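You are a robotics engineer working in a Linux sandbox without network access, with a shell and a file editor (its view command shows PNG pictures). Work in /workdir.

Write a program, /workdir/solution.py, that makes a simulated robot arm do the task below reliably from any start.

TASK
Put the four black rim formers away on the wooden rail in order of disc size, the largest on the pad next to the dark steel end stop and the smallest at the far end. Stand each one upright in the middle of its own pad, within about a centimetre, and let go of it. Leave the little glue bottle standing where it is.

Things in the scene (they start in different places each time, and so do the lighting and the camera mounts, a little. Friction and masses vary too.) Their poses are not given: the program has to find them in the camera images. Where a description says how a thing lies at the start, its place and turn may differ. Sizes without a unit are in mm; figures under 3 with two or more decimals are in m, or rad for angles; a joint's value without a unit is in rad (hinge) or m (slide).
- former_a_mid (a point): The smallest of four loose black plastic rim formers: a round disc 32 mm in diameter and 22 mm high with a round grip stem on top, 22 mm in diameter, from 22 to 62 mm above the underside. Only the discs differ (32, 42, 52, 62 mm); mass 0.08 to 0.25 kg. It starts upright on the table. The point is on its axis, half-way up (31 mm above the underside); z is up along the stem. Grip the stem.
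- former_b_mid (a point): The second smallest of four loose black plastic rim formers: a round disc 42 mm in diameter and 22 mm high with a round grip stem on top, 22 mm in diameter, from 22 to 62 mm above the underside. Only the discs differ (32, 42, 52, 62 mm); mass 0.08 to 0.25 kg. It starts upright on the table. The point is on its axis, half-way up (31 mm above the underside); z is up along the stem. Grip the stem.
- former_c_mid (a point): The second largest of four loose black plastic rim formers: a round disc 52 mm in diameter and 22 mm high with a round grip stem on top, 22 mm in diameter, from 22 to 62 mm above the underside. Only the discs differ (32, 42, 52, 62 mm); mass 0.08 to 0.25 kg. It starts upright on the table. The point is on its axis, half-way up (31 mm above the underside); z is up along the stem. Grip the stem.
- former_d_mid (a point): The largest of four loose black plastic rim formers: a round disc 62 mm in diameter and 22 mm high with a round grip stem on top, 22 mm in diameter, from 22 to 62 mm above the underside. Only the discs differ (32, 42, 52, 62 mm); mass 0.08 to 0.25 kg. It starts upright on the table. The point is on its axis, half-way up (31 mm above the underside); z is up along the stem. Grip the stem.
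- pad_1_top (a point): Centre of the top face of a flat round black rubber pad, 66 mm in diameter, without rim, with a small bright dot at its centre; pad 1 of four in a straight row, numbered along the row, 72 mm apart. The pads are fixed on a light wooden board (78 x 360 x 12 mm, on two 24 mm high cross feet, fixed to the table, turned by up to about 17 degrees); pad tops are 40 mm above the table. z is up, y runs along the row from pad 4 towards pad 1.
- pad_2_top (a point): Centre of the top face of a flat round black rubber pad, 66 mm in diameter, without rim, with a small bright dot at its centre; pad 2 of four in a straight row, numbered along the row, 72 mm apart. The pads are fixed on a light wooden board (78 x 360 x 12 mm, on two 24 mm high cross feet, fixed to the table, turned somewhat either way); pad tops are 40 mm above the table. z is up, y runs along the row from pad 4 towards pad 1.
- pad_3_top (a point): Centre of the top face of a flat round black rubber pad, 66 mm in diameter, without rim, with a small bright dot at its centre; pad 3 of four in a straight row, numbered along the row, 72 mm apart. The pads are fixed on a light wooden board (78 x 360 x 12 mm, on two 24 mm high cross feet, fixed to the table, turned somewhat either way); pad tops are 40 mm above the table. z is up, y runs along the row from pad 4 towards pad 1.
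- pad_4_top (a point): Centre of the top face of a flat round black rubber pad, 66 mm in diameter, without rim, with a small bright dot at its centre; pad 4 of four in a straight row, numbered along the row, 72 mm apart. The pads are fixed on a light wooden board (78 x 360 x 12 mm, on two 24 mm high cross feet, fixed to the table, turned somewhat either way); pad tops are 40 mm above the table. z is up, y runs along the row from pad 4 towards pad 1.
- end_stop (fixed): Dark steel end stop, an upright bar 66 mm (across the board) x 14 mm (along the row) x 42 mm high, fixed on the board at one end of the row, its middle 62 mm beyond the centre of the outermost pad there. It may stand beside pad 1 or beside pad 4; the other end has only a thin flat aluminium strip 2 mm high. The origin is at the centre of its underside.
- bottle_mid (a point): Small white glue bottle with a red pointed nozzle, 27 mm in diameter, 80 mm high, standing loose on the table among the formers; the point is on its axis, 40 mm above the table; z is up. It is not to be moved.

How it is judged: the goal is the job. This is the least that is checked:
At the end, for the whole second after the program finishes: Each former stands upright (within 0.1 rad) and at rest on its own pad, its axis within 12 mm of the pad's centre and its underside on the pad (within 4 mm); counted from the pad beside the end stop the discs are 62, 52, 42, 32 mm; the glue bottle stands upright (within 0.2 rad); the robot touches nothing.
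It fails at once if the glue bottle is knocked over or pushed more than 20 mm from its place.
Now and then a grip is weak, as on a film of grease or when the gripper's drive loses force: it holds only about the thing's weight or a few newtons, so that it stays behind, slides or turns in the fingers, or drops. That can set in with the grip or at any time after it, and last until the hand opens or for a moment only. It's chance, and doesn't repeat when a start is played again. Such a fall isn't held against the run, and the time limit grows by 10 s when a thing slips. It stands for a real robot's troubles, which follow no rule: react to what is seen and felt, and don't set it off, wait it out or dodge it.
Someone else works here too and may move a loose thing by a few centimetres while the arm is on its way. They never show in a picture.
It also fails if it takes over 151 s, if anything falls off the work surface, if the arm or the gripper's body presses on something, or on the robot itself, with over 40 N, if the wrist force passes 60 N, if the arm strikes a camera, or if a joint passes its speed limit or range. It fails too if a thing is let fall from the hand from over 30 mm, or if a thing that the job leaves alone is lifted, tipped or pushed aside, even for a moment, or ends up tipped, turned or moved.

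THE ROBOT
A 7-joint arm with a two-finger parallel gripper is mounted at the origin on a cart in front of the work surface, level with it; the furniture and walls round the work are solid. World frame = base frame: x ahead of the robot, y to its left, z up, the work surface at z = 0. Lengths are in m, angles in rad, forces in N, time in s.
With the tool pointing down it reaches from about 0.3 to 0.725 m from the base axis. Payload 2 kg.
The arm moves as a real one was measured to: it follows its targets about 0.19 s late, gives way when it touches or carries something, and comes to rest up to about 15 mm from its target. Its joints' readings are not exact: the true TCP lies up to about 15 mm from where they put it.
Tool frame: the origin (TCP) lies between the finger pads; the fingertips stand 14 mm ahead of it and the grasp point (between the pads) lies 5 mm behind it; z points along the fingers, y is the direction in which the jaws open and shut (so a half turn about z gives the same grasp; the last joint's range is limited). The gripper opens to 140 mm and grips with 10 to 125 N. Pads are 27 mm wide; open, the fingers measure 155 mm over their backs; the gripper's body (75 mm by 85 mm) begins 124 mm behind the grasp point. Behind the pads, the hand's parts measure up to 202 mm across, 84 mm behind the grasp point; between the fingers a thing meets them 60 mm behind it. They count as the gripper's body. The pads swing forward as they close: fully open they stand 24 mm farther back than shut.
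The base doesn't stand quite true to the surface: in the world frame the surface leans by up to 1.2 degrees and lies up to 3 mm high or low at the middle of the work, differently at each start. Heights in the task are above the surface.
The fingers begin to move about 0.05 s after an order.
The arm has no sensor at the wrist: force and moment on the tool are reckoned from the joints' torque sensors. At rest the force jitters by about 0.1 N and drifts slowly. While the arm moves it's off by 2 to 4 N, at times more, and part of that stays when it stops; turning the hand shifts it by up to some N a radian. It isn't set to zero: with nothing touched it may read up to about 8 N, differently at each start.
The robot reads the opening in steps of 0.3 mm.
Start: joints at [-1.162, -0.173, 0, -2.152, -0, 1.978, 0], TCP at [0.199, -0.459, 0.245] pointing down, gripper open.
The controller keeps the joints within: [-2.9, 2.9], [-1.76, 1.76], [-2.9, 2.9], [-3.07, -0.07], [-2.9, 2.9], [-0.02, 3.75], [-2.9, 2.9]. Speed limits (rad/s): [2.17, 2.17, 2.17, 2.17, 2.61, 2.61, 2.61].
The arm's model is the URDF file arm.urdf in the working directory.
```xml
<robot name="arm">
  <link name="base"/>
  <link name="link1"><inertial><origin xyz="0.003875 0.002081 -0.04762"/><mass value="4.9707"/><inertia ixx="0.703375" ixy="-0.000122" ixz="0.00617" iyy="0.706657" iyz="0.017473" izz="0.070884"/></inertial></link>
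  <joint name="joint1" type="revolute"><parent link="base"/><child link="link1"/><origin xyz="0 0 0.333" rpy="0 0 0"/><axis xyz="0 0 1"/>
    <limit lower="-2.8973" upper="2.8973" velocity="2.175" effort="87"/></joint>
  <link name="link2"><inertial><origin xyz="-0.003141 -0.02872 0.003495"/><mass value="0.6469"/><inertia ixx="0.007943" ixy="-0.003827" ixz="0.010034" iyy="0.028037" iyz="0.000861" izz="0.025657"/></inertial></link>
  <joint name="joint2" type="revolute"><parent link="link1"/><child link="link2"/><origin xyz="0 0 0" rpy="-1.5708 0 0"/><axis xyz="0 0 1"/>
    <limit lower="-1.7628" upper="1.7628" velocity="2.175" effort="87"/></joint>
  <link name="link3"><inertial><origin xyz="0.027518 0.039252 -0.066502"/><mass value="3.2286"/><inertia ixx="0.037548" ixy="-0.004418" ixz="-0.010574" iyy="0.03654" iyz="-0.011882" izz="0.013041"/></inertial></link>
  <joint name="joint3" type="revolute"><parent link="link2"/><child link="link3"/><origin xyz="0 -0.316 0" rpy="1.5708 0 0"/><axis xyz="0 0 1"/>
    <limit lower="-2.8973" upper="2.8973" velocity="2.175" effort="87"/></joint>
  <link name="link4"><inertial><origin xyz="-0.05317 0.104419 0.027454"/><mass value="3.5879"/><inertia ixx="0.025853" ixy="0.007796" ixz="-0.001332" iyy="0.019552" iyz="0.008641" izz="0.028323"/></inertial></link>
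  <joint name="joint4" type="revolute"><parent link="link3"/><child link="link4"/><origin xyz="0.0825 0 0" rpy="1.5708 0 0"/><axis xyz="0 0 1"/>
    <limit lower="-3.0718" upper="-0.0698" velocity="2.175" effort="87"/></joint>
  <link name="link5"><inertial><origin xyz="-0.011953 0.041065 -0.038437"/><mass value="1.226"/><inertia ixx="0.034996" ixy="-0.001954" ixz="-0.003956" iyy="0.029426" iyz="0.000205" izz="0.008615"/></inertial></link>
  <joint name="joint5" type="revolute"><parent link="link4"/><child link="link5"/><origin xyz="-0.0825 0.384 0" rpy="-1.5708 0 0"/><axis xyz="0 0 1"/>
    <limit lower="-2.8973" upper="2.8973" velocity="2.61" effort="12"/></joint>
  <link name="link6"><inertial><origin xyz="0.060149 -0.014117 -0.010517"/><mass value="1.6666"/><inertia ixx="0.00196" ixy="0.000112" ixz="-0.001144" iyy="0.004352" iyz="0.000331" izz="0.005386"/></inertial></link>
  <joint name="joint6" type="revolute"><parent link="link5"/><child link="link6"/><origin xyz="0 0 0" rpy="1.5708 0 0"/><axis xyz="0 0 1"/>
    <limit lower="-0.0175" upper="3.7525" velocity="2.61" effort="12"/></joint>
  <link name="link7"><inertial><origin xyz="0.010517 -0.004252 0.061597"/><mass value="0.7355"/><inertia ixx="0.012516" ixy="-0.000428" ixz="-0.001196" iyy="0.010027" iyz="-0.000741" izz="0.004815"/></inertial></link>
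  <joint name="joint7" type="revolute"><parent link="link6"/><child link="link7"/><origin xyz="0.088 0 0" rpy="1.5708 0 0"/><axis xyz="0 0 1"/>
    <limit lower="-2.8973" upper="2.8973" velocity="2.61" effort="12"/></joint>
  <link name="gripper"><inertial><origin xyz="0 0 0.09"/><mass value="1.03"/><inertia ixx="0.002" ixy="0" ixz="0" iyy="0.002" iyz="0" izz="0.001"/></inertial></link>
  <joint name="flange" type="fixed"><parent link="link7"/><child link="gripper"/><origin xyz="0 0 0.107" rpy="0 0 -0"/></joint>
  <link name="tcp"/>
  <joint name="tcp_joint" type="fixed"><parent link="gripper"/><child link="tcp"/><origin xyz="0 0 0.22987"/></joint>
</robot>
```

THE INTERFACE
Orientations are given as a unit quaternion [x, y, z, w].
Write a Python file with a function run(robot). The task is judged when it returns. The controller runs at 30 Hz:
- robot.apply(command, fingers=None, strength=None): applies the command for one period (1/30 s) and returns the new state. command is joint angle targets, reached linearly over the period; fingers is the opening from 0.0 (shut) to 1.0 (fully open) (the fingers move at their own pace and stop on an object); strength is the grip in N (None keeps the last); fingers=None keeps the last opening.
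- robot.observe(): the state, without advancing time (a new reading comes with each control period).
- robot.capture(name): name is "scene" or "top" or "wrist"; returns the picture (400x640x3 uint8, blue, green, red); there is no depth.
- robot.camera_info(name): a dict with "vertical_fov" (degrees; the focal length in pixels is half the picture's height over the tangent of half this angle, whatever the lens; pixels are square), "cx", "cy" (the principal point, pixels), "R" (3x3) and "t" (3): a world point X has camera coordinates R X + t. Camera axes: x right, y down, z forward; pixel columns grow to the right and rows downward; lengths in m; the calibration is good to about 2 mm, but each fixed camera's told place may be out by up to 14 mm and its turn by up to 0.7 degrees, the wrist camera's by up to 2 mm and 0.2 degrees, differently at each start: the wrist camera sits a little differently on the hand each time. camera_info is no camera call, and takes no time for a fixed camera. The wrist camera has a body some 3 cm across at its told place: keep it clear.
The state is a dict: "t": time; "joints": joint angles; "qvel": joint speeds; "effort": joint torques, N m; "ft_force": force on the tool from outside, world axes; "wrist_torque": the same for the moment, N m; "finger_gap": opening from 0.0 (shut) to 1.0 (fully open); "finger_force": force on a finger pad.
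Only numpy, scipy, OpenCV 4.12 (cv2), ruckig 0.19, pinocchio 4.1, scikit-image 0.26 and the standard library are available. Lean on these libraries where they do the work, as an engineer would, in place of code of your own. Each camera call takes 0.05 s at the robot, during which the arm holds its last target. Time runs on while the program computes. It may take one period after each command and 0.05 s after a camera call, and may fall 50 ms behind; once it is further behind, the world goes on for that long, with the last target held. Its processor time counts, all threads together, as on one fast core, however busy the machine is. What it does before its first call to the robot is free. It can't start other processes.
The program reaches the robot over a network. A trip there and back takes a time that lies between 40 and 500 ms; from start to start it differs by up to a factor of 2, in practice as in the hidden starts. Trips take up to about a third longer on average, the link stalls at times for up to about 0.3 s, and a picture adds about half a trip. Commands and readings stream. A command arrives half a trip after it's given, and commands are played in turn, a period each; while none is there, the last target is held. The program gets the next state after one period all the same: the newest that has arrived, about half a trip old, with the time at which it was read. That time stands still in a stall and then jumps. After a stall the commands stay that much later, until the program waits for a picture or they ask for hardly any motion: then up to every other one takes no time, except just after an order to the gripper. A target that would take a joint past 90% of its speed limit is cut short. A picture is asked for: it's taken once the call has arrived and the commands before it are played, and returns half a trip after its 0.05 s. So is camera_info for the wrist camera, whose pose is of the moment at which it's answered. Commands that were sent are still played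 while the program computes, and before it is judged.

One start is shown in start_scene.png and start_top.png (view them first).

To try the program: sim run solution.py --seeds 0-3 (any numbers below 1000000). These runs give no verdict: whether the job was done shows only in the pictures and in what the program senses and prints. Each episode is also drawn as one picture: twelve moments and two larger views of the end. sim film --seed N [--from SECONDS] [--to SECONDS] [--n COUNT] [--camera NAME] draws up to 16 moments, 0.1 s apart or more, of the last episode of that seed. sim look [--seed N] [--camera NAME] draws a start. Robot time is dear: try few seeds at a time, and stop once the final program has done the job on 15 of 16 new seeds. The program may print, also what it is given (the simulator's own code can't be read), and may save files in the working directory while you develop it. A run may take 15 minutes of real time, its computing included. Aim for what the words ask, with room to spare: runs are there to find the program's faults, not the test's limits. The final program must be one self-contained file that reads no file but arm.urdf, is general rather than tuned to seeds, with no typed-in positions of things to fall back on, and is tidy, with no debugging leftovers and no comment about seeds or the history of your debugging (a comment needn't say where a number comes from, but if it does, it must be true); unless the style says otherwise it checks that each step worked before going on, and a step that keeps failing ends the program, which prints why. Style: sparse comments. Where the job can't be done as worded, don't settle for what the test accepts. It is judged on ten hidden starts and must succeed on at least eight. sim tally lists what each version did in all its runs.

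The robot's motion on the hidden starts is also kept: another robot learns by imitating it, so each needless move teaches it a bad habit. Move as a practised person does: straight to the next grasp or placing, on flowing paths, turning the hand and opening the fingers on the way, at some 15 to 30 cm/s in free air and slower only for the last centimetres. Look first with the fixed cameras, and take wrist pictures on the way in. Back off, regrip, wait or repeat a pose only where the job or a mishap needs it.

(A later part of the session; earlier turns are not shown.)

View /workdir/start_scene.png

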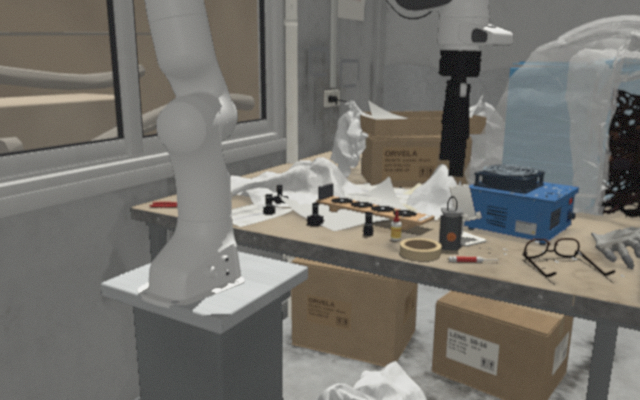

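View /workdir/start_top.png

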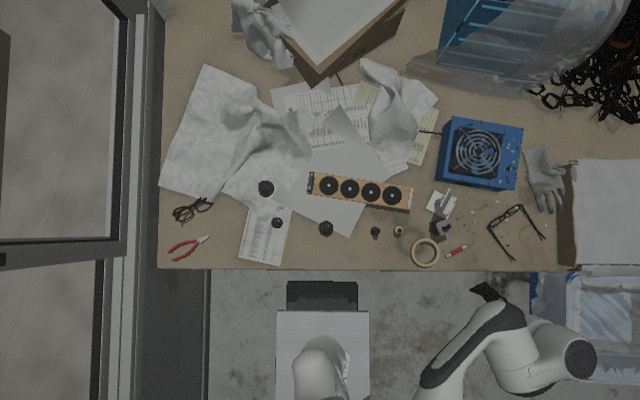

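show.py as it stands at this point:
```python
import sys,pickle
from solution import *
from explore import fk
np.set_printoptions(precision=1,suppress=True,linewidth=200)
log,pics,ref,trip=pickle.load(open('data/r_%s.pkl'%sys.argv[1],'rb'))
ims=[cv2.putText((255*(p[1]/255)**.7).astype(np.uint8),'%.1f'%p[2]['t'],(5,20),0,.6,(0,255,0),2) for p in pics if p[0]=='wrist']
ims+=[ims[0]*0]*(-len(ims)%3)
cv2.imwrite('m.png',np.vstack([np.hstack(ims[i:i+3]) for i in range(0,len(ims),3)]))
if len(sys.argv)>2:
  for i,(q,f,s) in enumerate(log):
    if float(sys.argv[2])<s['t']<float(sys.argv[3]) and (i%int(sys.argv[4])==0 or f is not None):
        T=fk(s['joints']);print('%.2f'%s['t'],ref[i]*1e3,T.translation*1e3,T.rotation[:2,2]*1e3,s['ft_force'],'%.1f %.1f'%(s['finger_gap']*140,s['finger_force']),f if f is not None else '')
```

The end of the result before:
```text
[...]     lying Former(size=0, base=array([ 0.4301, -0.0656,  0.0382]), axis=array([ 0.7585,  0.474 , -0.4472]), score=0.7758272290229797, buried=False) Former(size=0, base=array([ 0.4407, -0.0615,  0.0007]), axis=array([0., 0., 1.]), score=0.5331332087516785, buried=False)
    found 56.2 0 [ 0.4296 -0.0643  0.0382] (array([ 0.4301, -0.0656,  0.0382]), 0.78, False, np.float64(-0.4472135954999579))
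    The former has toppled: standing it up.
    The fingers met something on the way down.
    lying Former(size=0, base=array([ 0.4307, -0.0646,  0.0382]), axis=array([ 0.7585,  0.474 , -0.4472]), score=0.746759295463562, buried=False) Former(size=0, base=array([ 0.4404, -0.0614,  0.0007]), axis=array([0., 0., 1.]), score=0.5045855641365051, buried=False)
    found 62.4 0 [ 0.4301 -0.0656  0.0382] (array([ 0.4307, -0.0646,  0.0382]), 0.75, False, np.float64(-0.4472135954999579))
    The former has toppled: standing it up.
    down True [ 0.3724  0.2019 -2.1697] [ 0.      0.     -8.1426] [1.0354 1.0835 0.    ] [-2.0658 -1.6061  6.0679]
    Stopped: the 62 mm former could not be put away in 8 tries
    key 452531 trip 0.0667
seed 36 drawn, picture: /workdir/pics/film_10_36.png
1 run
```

```bash
cd /workdir; python show.py 452531 9 16 3 | cut -c1-120;python show.py 452531 28 41 4 | cut -c1-120;  python -c "
import cv2;m=cv2.imread('m.png');cv2.imwrite('m.png',m[:1200])"
```

View /workdir/m.png

View /workdir/pics/film_10_36.png

```text
9.02 [431.7 210.8 153.2] [438.2 211.1 157.7] [-0.4  3.3] [ 1.7 -0.4 -1.3] 62.0 0.0 
9.12 [423.9 210.7 144.1] [437.7 211.3 157.4] [-1.1  3.2] [ 2.1  0.3 -0.4] 62.0 0.0 
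9.22 [418.7 210.6 131.8] [434.3 210.6 154. ] [-4.1  1. ] [2.2 1.8 1.1] 62.0 0.0 
9.32 [417.9 210.6 116.8] [428.  209.2 146.3] [-3.9 -3.4] [1.8 1.9 1.2] 62.0 0.0 
9.42 [417.7 210.6 100.8] [421.4 208.7 135.9] [-2.5 -5.3] [0.8 1.6 0.8] 62.0 0.0 
9.52 [417.7 210.6  85.9] [418.9 210.2 122.9] [-2.4  1. ] [-0.2  1.6  1.2] 62.0 0.0 
9.61 [417.7 210.6  74.1] [418.3 211.  109.1] [-3.6  5.2] [0.3 2.5 0.2] 62.0 0.0 
9.70 [417.7 210.6  65.3] [418.4 210.8  94.8] [-4.1  6.2] [0.3 1.5 0.4] 62.0 0.0 
9.82 [417.7 210.6  58.8] [418.4 210.8  78.6] [-4.9  6.7] [-0.9  2.  -0.3] 62.0 0.0 
9.91 [417.7 210.6  53.9] [418.  211.2  68.8] [-5.5  6.9] [-0.8  1.3 -1.5] 62.0 0.0 
10.01 [417.7 210.6  50. ] [417.2 211.9  61.4] [-7.5  7.6] [-1.9  1.3 -1.1] 62.0 0.0 
10.12 [417.7 210.6  47.8] [417.2 212.3  56.4] [-6.8  7.6] [-1.6  1.1 -1.2] 62.0 0.0 
10.22 [417.7 210.6  47.5] [417.3 212.2  52.6] [-5.8  7.2] [-0.9  1.5 -1.4] 62.0 0.0 
10.28 [417.7 210.6  47.5] [417.3 212.1  50.1] [-5.4  7. ] [-1.1  1.5 -1.4] 62.0 0.0 0.0
10.32 [417.7 210.6  47.5] [417.2 212.   49. ] [-5.4  6.9] [-1.2  1.8 -1.5] 62.0 0.0 
10.40 [417.7 210.6  47.5] [417.2 211.7  47.1] [-5.7  6.8] [-1.1  1.8 -2. ] 62.0 0.0 
10.52 [417.7 210.6  47.5] [417.2 211.5  46.6] [-6.4  6.9] [-1.   2.  -1.6] 58.1 0.0 
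10.62 [417.7 210.6  47.5] [417.2 211.6  46.6] [-6.4  6.8] [-1.1  1.7 -2. ] 33.3 0.0 
10.72 [417.7 210.6  47.5] [417.5 211.6  47. ] [-5.4  6.6] [-1.2  1.8 -3.4] 20.1 39.0 
10.82 [417.7 210.6  48.5] [417.3 211.6  46.8] [-5.7  6.5] [-0.8  2.4 -1.1] 20.1 39.2 
10.92 [417.7 210.6  53.6] [417.3 211.6  46.8] [-5.7  6.3] [-0.9  2.4 -0.4] 20.1 39.3 
11.02 [417.7 210.6  64.7] [417.3 211.6  46.8] [-5.7  6.2] [-0.8  2.3  0.3] 20.1 39.3 
11.12 [417.9 210.1  81.6] [417.2 211.5  47. ] [-5.7  5.7] [-0.8  2.8 -4.3] 20.1 38.9 
11.20 [419.5 207.1 100.3] [416.4 210.2  48.9] [-6.8  1.6] [-1.   3.1 -5.9] 20.1 38.9 
11.32 [423.4 199.9 115. ] [415.5 207.9  58.3] [-8.4 -4. ] [-1.3  1.9 -5.7] 20.1 38.9 
11.42 [429.8 187.8 126.1] [415.8 206.2  73.6] [-9.4 -5.8] [-1.8  2.7 -5.4] 20.1 39.0 
11.50 [439.3 169.9 134.6] [417.6 203.8  88.7] [-9.2 -6.5] [-0.6  1.1 -4.7] 20.1 39.0 
11.61 [451.2 147.6 140.3] [422.  197.2 105.6] [-8.1 -7.2] [-0.9  3.4 -3.9] 20.1 39.0 
11.72 [463.8 124.  143.9] [429.  185.  118.4] [-7.  -8.3] [-1.4  4.6 -3.3] 20.1 39.0 
11.81 [476.5 100.3 146. ] [437.4 169.9 126.5] [-7.  -6.8] [-2.   3.4 -1. ] 20.1 39.0 
11.91 [489.1  76.5 147.3] [448.8 150.2 132.7] [-7.6 -0.7] [ 0.3  4.4 -2.4] 20.1 39.0 
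11.95 [501.8  52.7 147.9] [453.8 141.3 134.7] [-7.7  2. ] [-0.6  4.5 -3.1] 20.1 39.0 
12.12 [514.5  28.8 148.1] [475.2 103.2 139.7] [-6.7  6.7] [ 0.7  4.2 -4.8] 20.1 39.0 
12.21 [527.2   5.  148. ] [487.   81.8 140.8] [-6.3  7.6] [ 0.7  3.3 -3. ] 20.1 39.0 
12.32 [539.9 -18.8 147.6] [498.3  61.2 140.6] [-7.3  9.5] [-2.2  3.4 -3.4] 20.1 39.0 
12.41 [552.6 -42.6 147. ] [507.2  45.6 140.2] [-8.   9.3] [-1.9  3.5 -2.5] 20.1 39.0 
12.52 [565.3 -66.5 146.3] [519.5  24.3 140.6] [-6.9  8.8] [-1.5  4.8 -3.8] 20.1 39.0 
12.61 [578.  -90.3 145.5] [531.1   3.2 141. ] [-5.3  8.6] [-2.6  3.8 -3. ] 20.1 39.0 
12.72 [ 590.7 -114.1  144.5] [545.2 -23.6 141.2] [-3.6  8.6] [-1.   3.8 -1.4] 20.1 39.0 
12.80 [ 602.9 -137.   143.5] [556.1 -44.4 140.8] [-2.7  8.7] [ 0.3  2.  -1.5] 20.1 39.0 
12.92 [ 613.1 -156.2  142.6] [571.2 -73.  139.8] [-2.   8.8] [ 0.5  3.2 -3. ] 20.1 39.0 
13.02 [ 620.5 -170.1  141.9] [584.1 -96.9 138.8] [-1.4  8.9] [ 0.1  5.1 -2.3] 20.1 39.0 
13.11 [ 625.1 -178.7  141.5] [ 595.9 -118.3  137.8] [-0.9  9.2] [-0.1  4.8 -1.9] 20.1 39.0 
13.21 [ 627.  -182.2  141.3] [ 607.7 -140.   136.7] [-0.6  9.8] [-0.8  2.1 -3.3] 20.1 39.0 
13.32 [ 627.3 -182.7  141.3] [ 617.5 -159.1  135.7] [-0.8  9.7] [-0.2  1.  -3.4] 20.1 39.0 
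13.42 [ 627.3 -182.7  141.3] [ 623.3 -171.4  134.9] [-1.3  9.4] [-0.1  2.1 -2.6] 20.1 39.0 
13.52 [ 627.3 -182.7  141.3] [ 626.1 -178.3  134.4] [-2.   9.2] [-0.1  1.5 -2.7] 20.1 39.0 
14.03 [ 627.6 -182.8  141. ] [ 626.9 -180.5  134.2] [-1.9  8.7] [-1.7  2.4 -2.6] 20.1 39.0 
14.13 [ 629.9 -183.5  138.7] [ 626.9 -180.5  134.2] [-1.9  8.7] [-1.4  2.3 -2.7] 20.1 39.0 
14.23 [ 635.1 -185.   133.4] [ 626.9 -180.5  134.2] [-1.9  8.7] [-1.4  2.3 -2.6] 20.1 39.0 
14.32 [ 641.  -186.6  126.8] [ 627.3 -180.6  133.5] [-2.4  9. ] [-2.4  1.8 -1.6] 20.1 39.0 
14.43 [ 644.2 -187.5  118.6] [ 631.  -181.6  130. ] [-2.8 10.1] [-2.6  0.9 -1. ] 20.1 39.0 
14.53 [ 644.8 -187.7  110.3] [ 637.2 -183.3  124.4] [-2.  11.5] [-1.1  0.7 -0.8] 20.1 39.0 
14.63 [ 644.9 -187.8  103.8] [ 642.3 -184.6  117.2] [-1.5 12.7] [ 0.4  1.3 -0.1] 20.1 39.0 
14.73 [ 645.  -187.8   99. ] [ 644.  -184.9  108.7] [-1.8 13.8] [-0.9  1.1 -0.8] 20.1 39.0 
14.82 [ 645.  -187.8   95.4] [ 644.8 -185.1  102.5] [-1.3 14.3] [ 0.2  0.3 -0.6] 20.1 39.0 
14.93 [ 645.  -187.8   92.6] [ 645.3 -185.1   95.7] [-0.9 14.7] [ 0.5  0.8 -1.3] 20.1 39.0 
15.03 [ 645.  -187.8   90.1] [ 645.3 -185.1   91.7] [-0.9 15. ] [ 0.3  1.5 -2.8] 20.1 39.0 
15.13 [ 645.  -187.8   87.6] [ 645.4 -185.5   88.2] [-0.9 15.1] [ 0.5  1.6 -2.7] 20.1 39.0 
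15.23 [ 645.  -187.8   85.1] [ 645.6 -185.8   86.2] [-0.5 15. ] [-1.4  3.2  2.4] 20.1 39.4 
15.33 [ 645.  -187.8   82.6] [ 645.6 -185.8   86.2] [-0.4 14.9] [-1.   2.7  2.7] 20.1 39.5 
15.43 [ 645.  -187.8   80.9] [ 645.6 -185.8   86.2] [-0.5 14.9] [-0.8  3.   2.9] 20.1 39.5 
15.47 [ 645.  -187.8   80.9] [ 645.6 -185.8   86.2] [-0.5 14.9] [-0.7  3.   3.2] 20.1 39.5 0.44285714285714284
15.53 [ 645.  -187.8   80.9] [ 645.6 -185.8   86.2] [-0.4 14.9] [-1.1  3.1  4.3] 20.1 39.5 
15.63 [ 645.  -187.8   80.9] [ 645.6 -185.8   86.1] [-0.3 14.9] [-1.   2.8  1.7] 21.1 19.7 
15.69 [ 645.  -187.8   80.9] [ 645.5 -185.9   85.7] [-0.4 14.8] [0.9 1.5 0.7] 34.0 0.0 0.44285714285714284
15.72 [ 645.  -187.8   81.1] [ 645.4 -186.1   85.4] [-0.9 14.8] [0.4 1.4 0.5] 40.3 0.0 
15.83 [ 645.  -187.8   83.1] [ 644.5 -186.7   83.8] [-3.3 15.1] [0.4 1.6 0.1] 61.7 0.0 
15.93 [ 645.  -187.8   90.1] [ 644.1 -186.9   82.9] [-4.6 15.3] [ 0.4  1.9 -0.1] 62.0 0.0 
28.07 [487.1 -45.6 160.6] [492.1 -51.9 160. ] [-2.1 -8.8] [ 0.9  1.3 -0.2] 62.0 0.0 
28.21 [487.1 -45.6 160.6] [488.3 -49.3 158.6] [-3.5 -9.4] [1.1 2.2 0.1] 62.0 0.0 
29.38 [487.  -45.5 160.4] [488.1 -49.2 158.5] [-3.8 -9.4] [ 0.4  2.3 -0.4] 62.0 0.0 
29.52 [486.6 -44.8 159. ] [488.1 -49.2 158.5] [-3.8 -9.4] [ 0.4  2.4 -0.3] 62.0 0.0 
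29.65 [486.  -43.6 156.6] [488.1 -49.2 158.4] [-3.8 -9.4] [ 0.4  2.3 -0.1] 62.0 0.0 
29.78 [485.3 -42.4 154.2] [487.8 -48.1 157. ] [-6.4 -9. ] [-0.5  1.6  0.7] 62.0 0.0 
29.92 [484.6 -41.2 151.7] [486.9 -43.8 152.4] [-49.  -11.8] [-0.6  1.  -0.5] 62.0 0.0 
30.05 [483.9 -40.  149.3] [487.1 -41.2 150.3] [-138.2  -36.4] [-1.4 -0.4  0.3] 62.0 0.0 
30.18 [483.2 -38.8 146.8] [488.2 -39.8 149.3] [-252.8  -80.4] [-1.5 -0.5  0.8] 62.0 0.0 
30.32 [482.5 -37.6 144.4] [488.7 -38.6 147.1] [-375.7 -140.8] [-1.5  1.8  1.5] 62.0 0.0 
30.45 [481.8 -36.4 142. ] [486.  -37.5 142. ] [-493.7 -213. ] [-0.1 -0.3  0.1] 62.0 0.0 
30.58 [481.1 -35.2 139.5] [481.8 -37.  139.1] [-592.  -288.9] [-0.1  1.3 -1.7] 62.0 0.0 
30.71 [480.5 -34.  137.1] [484.3 -35.6 137.9] [-644.6 -351.8] [-1.   1.8 -0.5] 62.0 0.0 
30.85 [480.1 -33.4 135.8] [484.2 -33.1 135.2] [-678.8 -400.7] [-1.9  1.5 -1.5] 62.0 0.0 
30.98 [480.  -33.3 135.5] [483.2 -32.4 134.1] [-692.7 -421.5] [-1.5  1.2 -2. ] 62.0 0.0 
31.12 [480.  -33.3 131.8] [482.5 -32.1 133.7] [-694.8 -424. ] [-2.2  0.7 -1.8] 62.0 0.0 
31.25 [480.  -33.3 118.5] [482.1 -32.2 133.5] [-695.4 -424.2] [-2.1  0.4 -1.4] 62.0 0.0 
31.38 [480.  -33.3  98. ] [481.7 -32.2 131.7] [-695.3 -424.8] [-2.1  0.7  0.4] 62.0 0.0 
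31.52 [480.  -33.3  76.8] [481.5 -32.4 120.1] [-693.5 -427.1] [-4.6  1.3 -0.3] 62.0 0.0 
31.65 [480.  -33.3  58. ] [480.9 -33.  101. ] [-692.6 -429.8] [-4.4  2.4 -0.8] 62.0 0.0 
31.77 [480.  -33.3  44.9] [480.5 -33.6  81.2] [-692.4 -431.4] [-3.9  1.2 -1. ] 62.0 0.0 
31.88 [480.  -33.3  36.1] [480.2 -34.   66.2] [-692.6 -432.1] [2.1 2.9 4.4] 62.0 3.3 
31.88 [480.  -33.3  30.1] [480.2 -34.   66.2] [-692.6 -432.1] [2.1 2.9 4.4] 62.0 3.3 
32.17 [480.  -33.3  26.2] [480.1 -34.5  41.3] [-691.4 -432.9] [-2.4  1.2 -0.5] 62.0 0.0 
32.32 [480.  -33.3  25.6] [478.6 -34.5  32.7] [-693.6 -433.1] [-2.9  1.   0.7] 62.0 0.2 
32.38 [480.  -33.3  25.6] [478.6 -34.6  30.2] [-693.6 -433.1] [-3.3  0.3  0.6] 62.0 0.1 0.0
32.45 [480.  -33.3  25.6] [478.8 -34.7  28.1] [-693.2 -433. ] [-4.1 -0.1  1.1] 62.0 0.0 
32.58 [480.  -33.3  25.6] [478.7 -34.6  25.2] [-693.1 -432.9] [-4.3  0.4  0.2] 62.0 0.1 
32.70 [480.  -33.3  25.6] [478.6 -34.6  24.9] [-693.3 -433. ] [-4.1  0.3  0.5] 59.7 0.0 
32.85 [480.  -33.3  25.6] [478.6 -34.6  24.9] [-693.3 -433.1] [-3.8 -0.2  1. ] 23.1 1.0 
32.98 [480.  -33.3  26. ] [478.6 -34.8  25. ] [-693.2 -433.8] [-4.8  0.2  0.7] 19.1 40.6 
33.12 [480.  -33.3  29.6] [478.7 -35.   25.1] [-693.  -434.4] [-4.1  1.  -0.4] 20.8 18.0 
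33.25 [480.  -33.3  34.9] [478.7 -35.   25.1] [-693.  -434.4] [-4.8  0.6 -0.7] 21.1 12.1 
33.38 [480.  -33.3  40.1] [478.7 -35.   25.1] [-692.9 -434.8] [-5.3  0.5 -1. ] 21.1 12.0 
33.52 [480.1 -33.3  45.4] [478.9 -35.1  26. ] [-692.6 -435.3] [-5.1  0.5 -2.5] 21.1 11.7 
33.65 [480.1 -33.3  50.6] [478.9 -35.3  29.3] [-693.  -435.4] [-5.   0.4 -4.1] 21.1 10.7 
33.78 [480.1 -33.3  55.9] [479.3 -35.4  34.4] [-693.  -435.7] [-4.   1.5 -4.7] 21.1 8.0 
33.86 [480.1 -33.3  61.1] [479.7 -35.3  37.9] [-692.4 -436.1] [-0.5  3.1 -0.7] 19.1 11.0 
34.05 [480.1 -33.4  63.7] [481.2 -34.6  51.9] [-690.  -438.3] [-2.8  2.1 -3.2] 0.0 0.0 0.44285714285714284
34.17 [480.1 -33.4  65.9] [481.7 -34.9  54.8] [-689.2 -438.3] [-3.2  1.2 -3.8] 0.0 0.0 
34.32 [480.1 -33.4  76.6] [481.1 -35.7  57.9] [-691.  -438.3] [-2.8  1.5 -3.2] 0.0 0.0 
34.45 [480.1 -33.4  98.1] [481.1 -36.1  59.1] [-691.2 -438.5] [-3.1  1.  -3.1] 22.4 0.0 
34.58 [480.1 -33.4 128.2] [481.4 -36.2  61.4] [-690.7 -439. ] [-2.6  0.6 -4.6] 53.5 0.0 
34.72 [480.1 -33.4 154.4] [481.1 -36.2  73.6] [-691.5 -439.7] [-3.1  1.1 -4.7] 62.0 0.0 
34.85 [480.1 -33.4 170. ] [481.  -36.1  95.5] [-691.9 -440.4] [-4.   3.2 -3.5] 62.0 0.0 
34.98 [480.1 -33.4 175.3] [481.5 -35.7 123.1] [-692.  -439.8] [-3.3  1.8 -3.2] 62.0 0.0 
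35.08 [480.1 -33.4 175.6] [482.  -35.1 144.9] [-691.9 -438.3] [-3.1  2.  -2. ] 62.0 0.0 0.44285714285714284
35.12 [480.1 -33.4 175.6] [482.1 -35.  150.4] [-691.9 -437.7] [-1.6  1.1 -2.1] 62.0 0.0 
35.24 [480.4 -33.7 175. ] [482.1 -34.4 165.3] [-692.3 -436. ] [-2.4  1.2 -2.3] 62.0 0.0 
35.38 [481.1 -34.5 173.7] [481.9 -34.2 171.3] [-692.6 -434.9] [-2.7  1.  -2.2] 62.0 0.0 
35.52 [481.9 -35.4 172.2] [482.  -34.4 171.5] [-692.6 -434.8] [-2.8  0.7 -2.2] 62.0 0.0 
35.64 [482.7 -36.3 170.6] [482.1 -35.1 171.8] [-692.5 -434.7] [-2.4  1.3 -2.9] 62.0 0.0 
35.78 [483.5 -37.2 169.1] [484.  -36.3 170.8] [-679.1 -418.5] [-2.8  2.  -1.4] 62.0 0.0 
35.90 [484.3 -38.1 167.6] [485.  -36.5 169.3] [-650.6 -378.1] [-2.2  2.2 -1.3] 62.0 0.0 
36.03 [485.  -39.  166.1] [488.7 -37.6 169.1] [-588.1 -312.9] [-2.8  2.1 -3.7] 62.0 0.0 
36.17 [485.8 -39.9 164.5] [503.2 -38.8 178.2] [-467.  -231.4] [-3.1  3.1 -4.1] 62.0 0.0 
36.32 [486.6 -40.8 163. ] [516.8 -40.7 194.8] [-318.6 -154.3] [-1.6  0.7 -1.6] 62.0 0.0 
36.43 [487.4 -41.7 161.6] [520.6 -42.4 202.4] [-203.  -102.5] [0.1 1.9 1. ] 62.0 0.0 
36.58 [487.8 -42.2 160.8] [509.9 -43.4 190. ] [-95.5 -51.5] [1.8 2.4 2.3] 62.0 0.0 
36.68 [487.9 -42.2 160.6] [496.  -43.5 172.1] [-57.1 -28.2] [-0.7  1.5 -0.2] 62.0 0.0 
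36.85 [487.9 -42.2 160.6] [486.8 -44.3 155.1] [-15.8 -10.6] [-0.6  1.7 -1.2] 62.0 0.0 
37.98 [487.7 -42.2 160.4] [487.4 -44.8 154.2] [-9.5 -9.8] [ 0.1  1.4 -0.6] 62.0 0.0 
38.12 [486.3 -42.2 158.9] [487.4 -44.8 154.2] [-9.5 -9.8] [ 0.1  1.5 -0.7] 62.0 0.0 
38.25 [484.2 -42.2 156.5] [487.5 -44.8 154.4] [-9.2 -9.8] [ 0.2  1.3 -0.9] 62.0 0.0 
38.38 [482.1 -42.2 154. ] [487.4 -44.7 154.3] [-9.5 -9.8] [-0.6  0.4 -0.7] 62.0 0.0 
38.51 [480.  -42.2 151.6] [484.9 -42.8 151.6] [-49.3 -12.2] [-0.5  0.3 -1.8] 62.0 0.0 
38.65 [477.9 -42.2 149.2] [484.3 -41.8 150.4] [-138.2  -36.1] [-1.   0.8 -1.3] 62.0 0.0 
38.78 [475.8 -42.2 146.7] [483.5 -41.6 149.4] [-251.2  -79.1] [-1.  -0.6 -1.6] 62.0 0.0 
38.92 [473.7 -42.2 144.3] [482.4 -41.6 147.8] [-374.2 -139.2] [ 2.4  0.9 -1.6] 62.0 0.0 
39.05 [471.5 -42.2 141.9] [480.6 -41.5 145.4] [-488.7 -210.9] [-0.   0.3 -0.5] 62.0 0.0 
39.18 [469.4 -42.2 139.4] [478.  -41.5 142.3] [-581.  -285.5] [-1.8  2.4 -1.3] 62.0 0.0 
39.32 [467.4 -42.2 137.1] [474.8 -41.4 138.9] [-644.8 -352.7] [-1.8  2.7 -1. ] 62.0 0.0 
39.45 [466.2 -42.2 135.8] [471.2 -41.3 135.7] [-681.1 -402.2] [-1.2  3.7 -1.9] 62.0 0.0 
39.58 [466.1 -42.2 135.5] [468.1 -40.5 133.1] [-694.1 -423.7] [-2.2  2.5 -1.5] 62.0 0.0 
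39.72 [466.1 -42.2 131.8] [467.1 -40.3 132.4] [-695.5 -424.6] [-1.6  2.4 -0.7] 62.0 0.0 
39.85 [466.1 -42.2 118.5] [467.1 -40.3 132.4] [-695.5 -424.6] [-1.7  2.7 -0.5] 62.0 0.0 
39.98 [466.1 -42.2  98.1] [467.2 -40.3 128.8] [-694.9 -425.2] [-2.7  2.1  1.9] 62.0 0.0 
40.12 [466.1 -42.2  76.8] [467.3 -40.4 114.9] [-693.3 -427.2] [-2.4  2.   0.7] 62.0 0.0 
40.23 [466.1 -42.2  58. ] [467.  -40.8  97.2] [-692.9 -428.9] [-3.   1.9 -0.2] 62.0 0.0 
40.38 [466.1 -42.2  44.9] [464.8 -42.1  76.7] [-697.8 -431.1] [ 5.3  3.3 21.2] 62.0 13.7 
40.52 [466.1 -42.2  42.3] [463.8 -43.5  77.8] [-702.  -431.3] [ 1.2  2.9 11.7] 62.0 7.1 0.44285714285714284
40.64 [466.1 -42.2  44.4] [464.9 -43.3  77. ] [-701.2 -431. ] [ 2.1  3.4 16.4] 62.0 9.8 
40.78 [466.1 -42.2  55.1] [465.2 -42.9  77. ] [-700.7 -431.4] [ 1.9  3.4 15.9] 62.0 9.2 
40.92 [466.1 -42.2  76.6] [464.9 -42.5  77.6] [-701.1 -432.2] [ 1.3  2.7 11.3] 62.0 6.9
```

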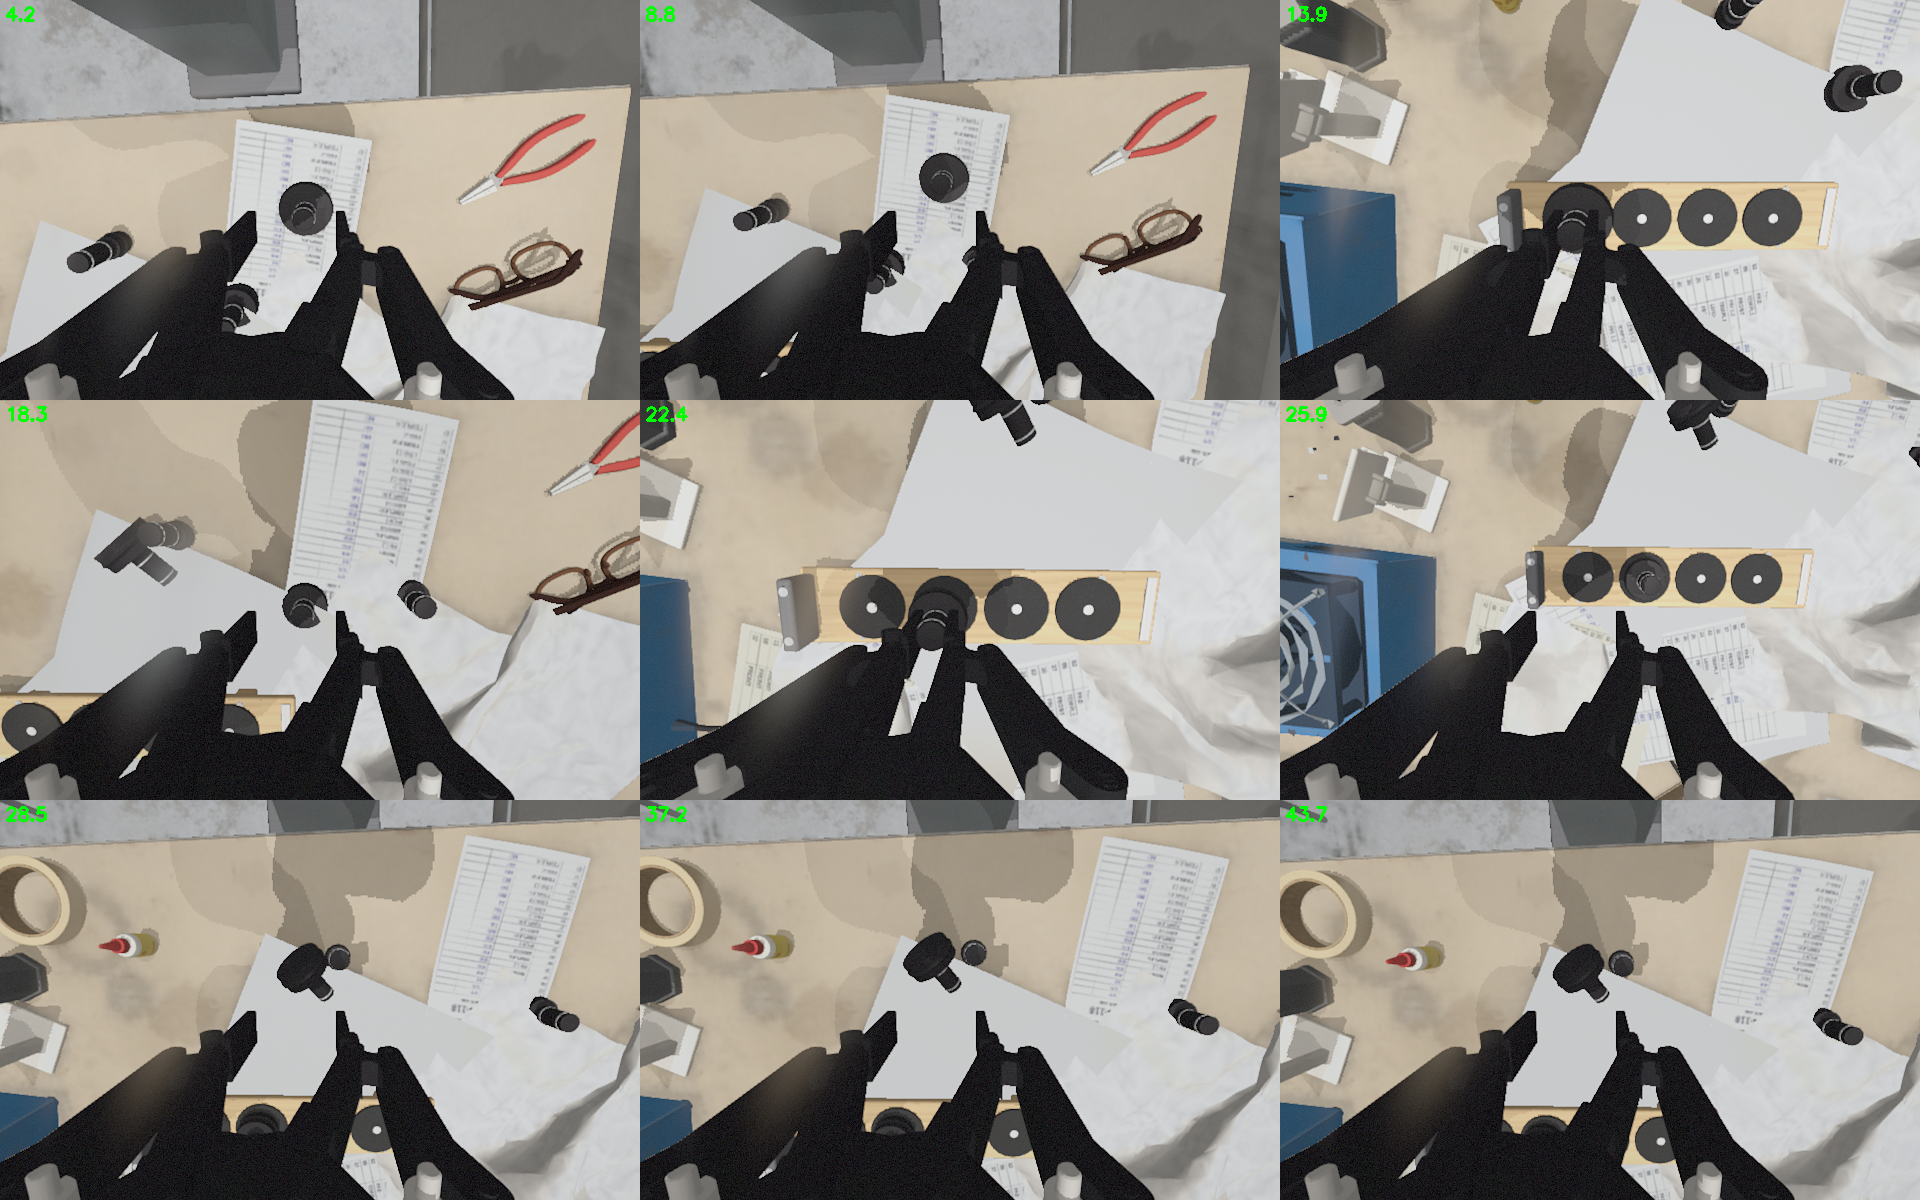

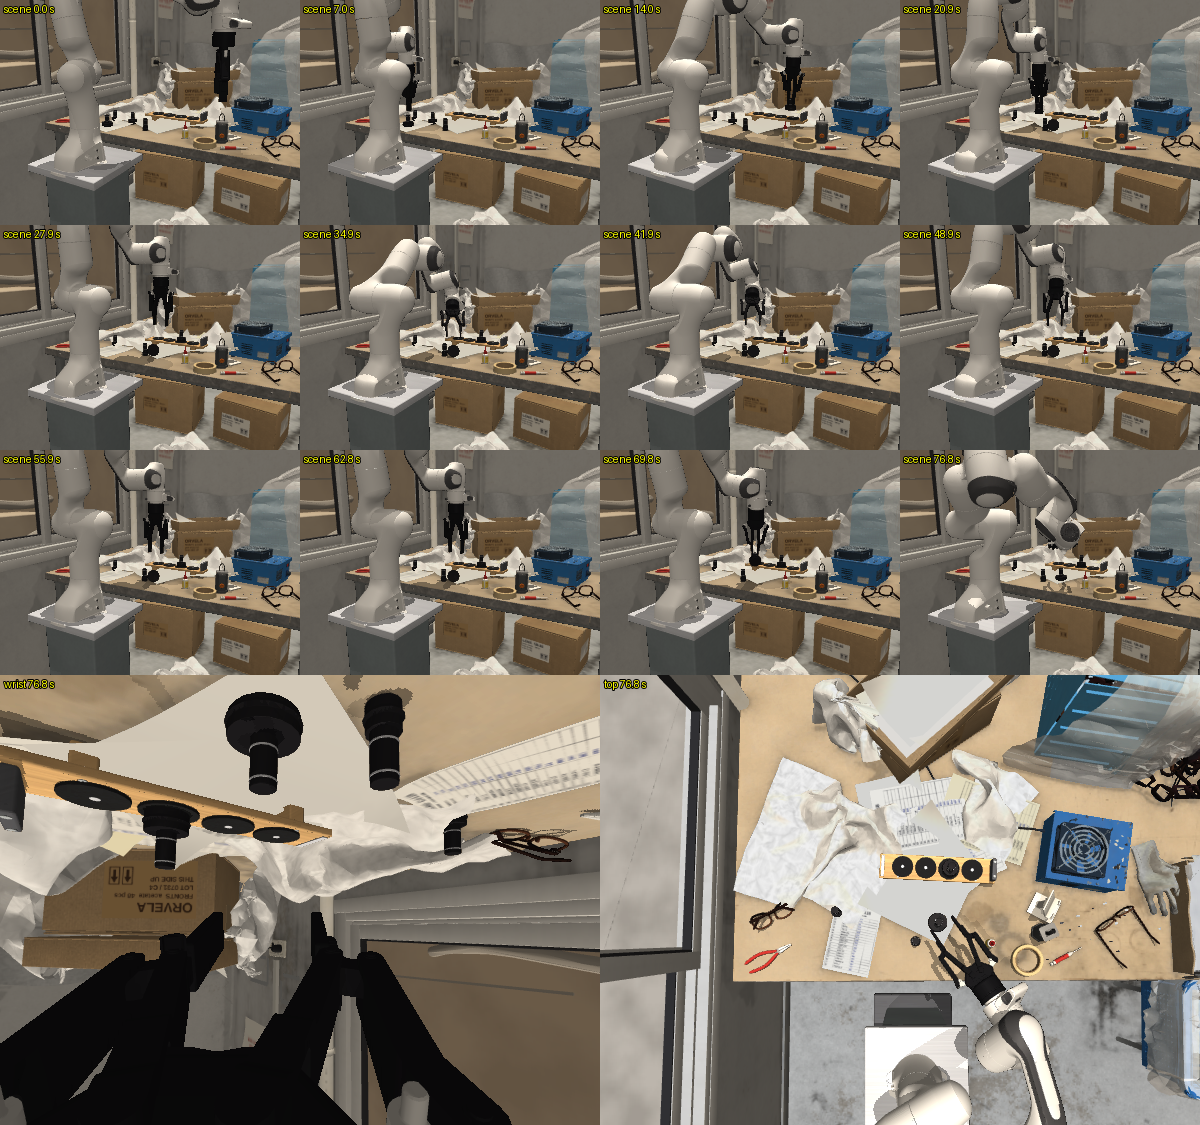

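```bash
cd /workdir; python show.py 452531 15.6 17.8 1 | cut -c1-120; sim film --seed 36 --from 15.4 --to 17.7 --n 16 --camera wrist
```

```text
15.63 [ 645.  -187.8   80.9] [ 645.6 -185.8   86.1] [-0.3 14.9] [-1.   2.8  1.7] 21.1 19.7 
15.66 [ 645.  -187.8   80.9] [ 645.6 -185.8   86. ] [-0.2 14.8] [ 0.4  2.  -0.6] 26.1 0.1 
15.69 [ 645.  -187.8   80.9] [ 645.5 -185.9   85.7] [-0.4 14.8] [0.9 1.5 0.7] 34.0 0.0 0.44285714285714284
15.72 [ 645.  -187.8   81.1] [ 645.4 -186.1   85.4] [-0.9 14.8] [0.4 1.4 0.5] 40.3 0.0 
15.76 [ 645.  -187.8   81.3] [ 645.1 -186.3   84.9] [-1.7 14.9] [0.4 1.3 0.4] 50.8 0.0 
15.80 [ 645.  -187.8   82. ] [ 644.8 -186.6   84.2] [-2.7 15. ] [0.6 1.4 0.2] 60.4 0.0 
15.83 [ 645.  -187.8   83.1] [ 644.5 -186.7   83.8] [-3.3 15.1] [0.4 1.6 0.1] 61.7 0.0 
15.85 [ 645.  -187.8   84.8] [ 644.4 -186.8   83.6] [-3.6 15.1] [0.3 1.8 0.3] 62.0 0.0 
15.90 [ 645.  -187.8   87.1] [ 644.2 -186.9   83.1] [-4.3 15.2] [ 0.5  2.  -0.1] 62.0 0.0 
15.93 [ 645.  -187.8   90.1] [ 644.1 -186.9   82.9] [-4.6 15.3] [ 0.4  1.9 -0.1] 62.0 0.0 
15.97 [ 645.  -187.8   93.7] [ 644.1 -186.8   82.8] [-4.8 15.4] [0.  2.1 0.1] 62.0 0.0 
16.00 [ 645.  -187.8   97.4] [ 644.1 -186.7   82.8] [-4.8 15.3] [0.1 1.9 0.5] 62.0 0.0 
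16.03 [ 645.  -187.8  101.2] [ 644.1 -186.6   82.9] [-4.7 15.3] [0.1 1.7 0. ] 62.0 0.0 
16.07 [ 645.  -187.8  104.7] [ 644.3 -186.5   83.1] [-4.5 15.2] [ 0.1  1.5 -0.7] 62.0 0.0 
16.10 [ 645.  -187.7  107.9] [ 644.5 -186.5   83.6] [-3.7 15. ] [-0.1  1.6 -1.4] 62.0 0.0 
16.13 [ 644.7 -186.9  110.5] [ 644.9 -186.5   84.7] [-2.2 14.4] [ 0.1  1.7 -2.2] 62.0 0.0 
16.17 [ 644.  -185.1  112.4] [ 645.4 -186.5   86.4] [-0.6 13.8] [-0.4  1.4 -2.8] 62.0 0.0 
16.18 [ 643.  -182.6  113.8] [ 645.6 -186.5   87.5] [-0.  13.6] [-1.2  1.8 -2.7] 62.0 0.0 
16.23 [ 641.8 -179.6  114.8] [ 646.  -186.6   91.5] [ 1.  12.9] [-0.8  2.4 -1.8] 62.0 0.0 
16.27 [ 640.3 -176.   115.6] [ 646.2 -186.7   94.6] [ 1.4 12.6] [-1.6  2.4 -2.1] 62.0 0.0 
16.29 [ 638.7 -171.7  116.4] [ 646.3 -186.7   96.9] [ 1.5 12.3] [-1.6  2.8 -2.1] 62.0 0.0 
16.33 [ 636.7 -166.7  117.1] [ 646.4 -186.7  100.7] [ 1.6 12. ] [-0.8  1.9 -1.9] 62.0 0.0 
16.37 [ 634.5 -161.2  117.6] [ 646.3 -186.2  103.4] [ 1.7 11.7] [-0.1  0.1 -1.4] 62.0 0.0 
16.40 [ 632.  -155.   118.2] [ 645.8 -184.9  105.9] [ 1.2 11.5] [ 0.1 -0.4 -1. ] 62.0 0.0 
16.43 [ 629.4 -148.2  118.6] [ 645.6 -183.1  108. ] [ 2.3 10.9] [ 1.4 -1.  -0.5] 62.0 0.0 
16.47 [ 626.4 -140.8  119. ] [ 645.  -180.6  109.8] [ 2.9 10.3] [ 0.7 -1.2 -0.5] 62.0 0.0 
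16.49 [ 623.3 -133.   119.4] [ 644.1 -178.2  110.9] [ 2.6 10.1] [ 1.  -1.4  0. ] 62.0 0.0 
16.52 [ 620.1 -124.9  119.7] [ 642.4 -174.5  112.2] [1.5 9.9] [ 0.7 -1.3 -0.6] 62.0 0.0 
16.57 [ 616.8 -116.6  120. ] [ 639.9 -168.9  113.6] [0.4 9.7] [ 1.  -1.2 -0.7] 62.0 0.0 
16.60 [ 613.5 -108.2  120.2] [ 637.8 -163.7  114.5] [-0.   9.6] [ 1.4 -2.5 -0.6] 62.0 0.0 
16.62 [610.2 -99.9 120.4] [ 636.8 -161.1  115. ] [0.3 8.9] [ 1.5 -4.1  0.6] 62.0 1.0 
16.67 [606.9 -91.5 120.6] [ 634.1 -153.2  117. ] [3.4 5.7] [ 2.3 -4.8  2.7] 62.0 1.3 
16.70 [603.6 -83.1 120.8] [ 632.  -147.3  118.5] [5.6 3.9] [ 1.4 -4.   2.9] 62.0 1.3 
16.73 [600.3 -74.8 120.9] [ 629.7 -140.8  120.1] [7.6 2.7] [ 1.1 -1.9  2.9] 62.0 1.2 
16.77 [597.  -66.4 121. ] [ 627.  -133.4  121.6] [9.1 2.5] [-0.9 -0.9  1.7] 62.0 0.7 
16.79 [593.6 -58.  121.1] [ 624.7 -127.4  122.5] [9.3 2.7] [-0.  -1.5  0.4] 62.0 0.2 
16.83 [590.3 -49.7 121.2] [ 620.1 -116.6  123.1] [8.2 3.6] [-0.5 -1.1 -1.5] 62.0 0.1 
16.87 [587.  -41.3 121.3] [ 616.3 -107.7  123. ] [6.7 4.4] [ 1.1 -0.4 -1.7] 62.0 0.1 
16.89 [583.7 -32.9 121.4] [ 613.5 -100.8  122.7] [5.7 5. ] [ 1.4 -1.1 -2.4] 62.0 0.0 
16.93 [580.4 -24.6 121.5] [609.7 -91.6 122.2] [4.2 5.7] [ 0.1 -1.  -0.5] 62.0 0.0 
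16.97 [577.1 -16.2 121.5] [605.1 -80.  121.4] [2.5 6.4] [ 0.  -0.  -1.1] 62.0 0.0 
17.00 [573.8  -7.8 121.6] [601.5 -70.9 120.8] [1.4 6.9] [ 1.  -0.4 -0.1] 62.0 0.0 
17.02 [570.5   0.5 121.6] [598.8 -64.1 120.3] [0.6 7.1] [ 1.2  0.1 -0.1] 62.0 0.0 
17.07 [567.1   8.9 121.7] [594.4 -53.  119.7] [-0.4  7.4] [0.5 0.1 0.7] 62.0 0.0 
17.08 [563.8  17.3 121.7] [592.7 -48.6 119.4] [-0.7  7.4] [-0.8  0.   0.8] 62.0 0.0 
17.13 [560.5  25.7 121.7] [587.6 -35.6 119. ] [-1.6  7.5] [0.1 1.  0.7] 62.0 0.0 
17.17 [557.2  34.  121.8] [584.2 -27.2 118.8] [-2.   7.4] [ 0.7  1.1 -0. ] 62.0 0.0 
17.20 [553.9  42.4 121.8] [580.8 -18.8 118.7] [-2.3  7.2] [ 0.3  0.9 -1.3] 62.0 0.0 
17.23 [550.6  50.8 121.8] [577.5 -10.6 118.7] [-2.5  6.9] [ 1.2  1.3 -1.5] 62.0 0.0 
17.27 [547.3  59.1 121.8] [574.2  -2.4 118.8] [-2.6  6.6] [ 0.3  0.  -1.2] 62.0 0.0 
17.30 [544.1  67.1 121.9] [570.9   5.8 118.9] [-2.7  6.3] [-0.4 -0.9 -1.5] 62.0 0.0 
17.33 [541.   74.9 121.9] [567.6  14.  119. ] [-2.8  5.9] [ 0.4 -0.5 -1.5] 62.0 0.0 
17.37 [538.1  82.3 121.9] [564.3  22.1 119.1] [-2.8  5.4] [ 0.2  0.7 -1.7] 62.0 0.0 
17.40 [535.4  89.  121.9] [561.   30.2 119.3] [-2.8  4.9] [-0.1  1.8 -2. ] 62.0 0.0 
17.43 [533.   95.2 121.9] [557.7  38.4 119.4] [-2.8  4.4] [ 0.4  2.  -0.8] 62.0 0.0 
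17.47 [530.8 100.7 121.9] [554.4  46.6 119.5] [-2.8  3.9] [-0.2  0.7 -0.6] 62.0 0.0 
17.50 [528.9 105.6 121.9] [551.2  54.7 119.5] [-2.8  3.4] [-1.   0.2  0.1] 62.0 0.0 
17.52 [527.2 109.9 121.9] [548.8  60.8 119.6] [-2.8  3. ] [-0.2  0.8  0.6] 62.0 0.0 
17.57 [525.7 113.6 121.9] [544.9  70.5 119.6] [-2.7  2.3] [-1.3  0.6 -1.6] 62.0 0.0 
17.60 [524.5 116.6 121.9] [541.9  78.  119.6] [-2.6  1.9] [-0.8 -0.1 -1.9] 62.0 0.0 
17.62 [523.5 119.  121.9] [539.8  83.2 119.6] [-2.6  1.5] [-0.8  1.3 -1.3] 62.0 0.0 
17.67 [522.8 120.8 121.9] [536.5  91.3 119.6] [-2.6  1. ] [-0.1  1.2 -0.5] 62.0 0.0 
17.70 [522.4 122.  121.9] [534.1  97.1 119.6] [-2.6  0.7] [-1.2  1.8  0.6] 62.0 0.0 
17.73 [522.1 122.7 121.9] [532.5 101.  119.6] [-2.7  0.4] [-1.1  1.8  0.3] 62.0 0.0 
17.77 [521.9 123.1 121.9] [530.1 106.8 119.5] [-2.9 -0. ] [-0.   1.8  0.2] 62.0 0.0 
picture: /workdir/pics/part_0_36.png
```

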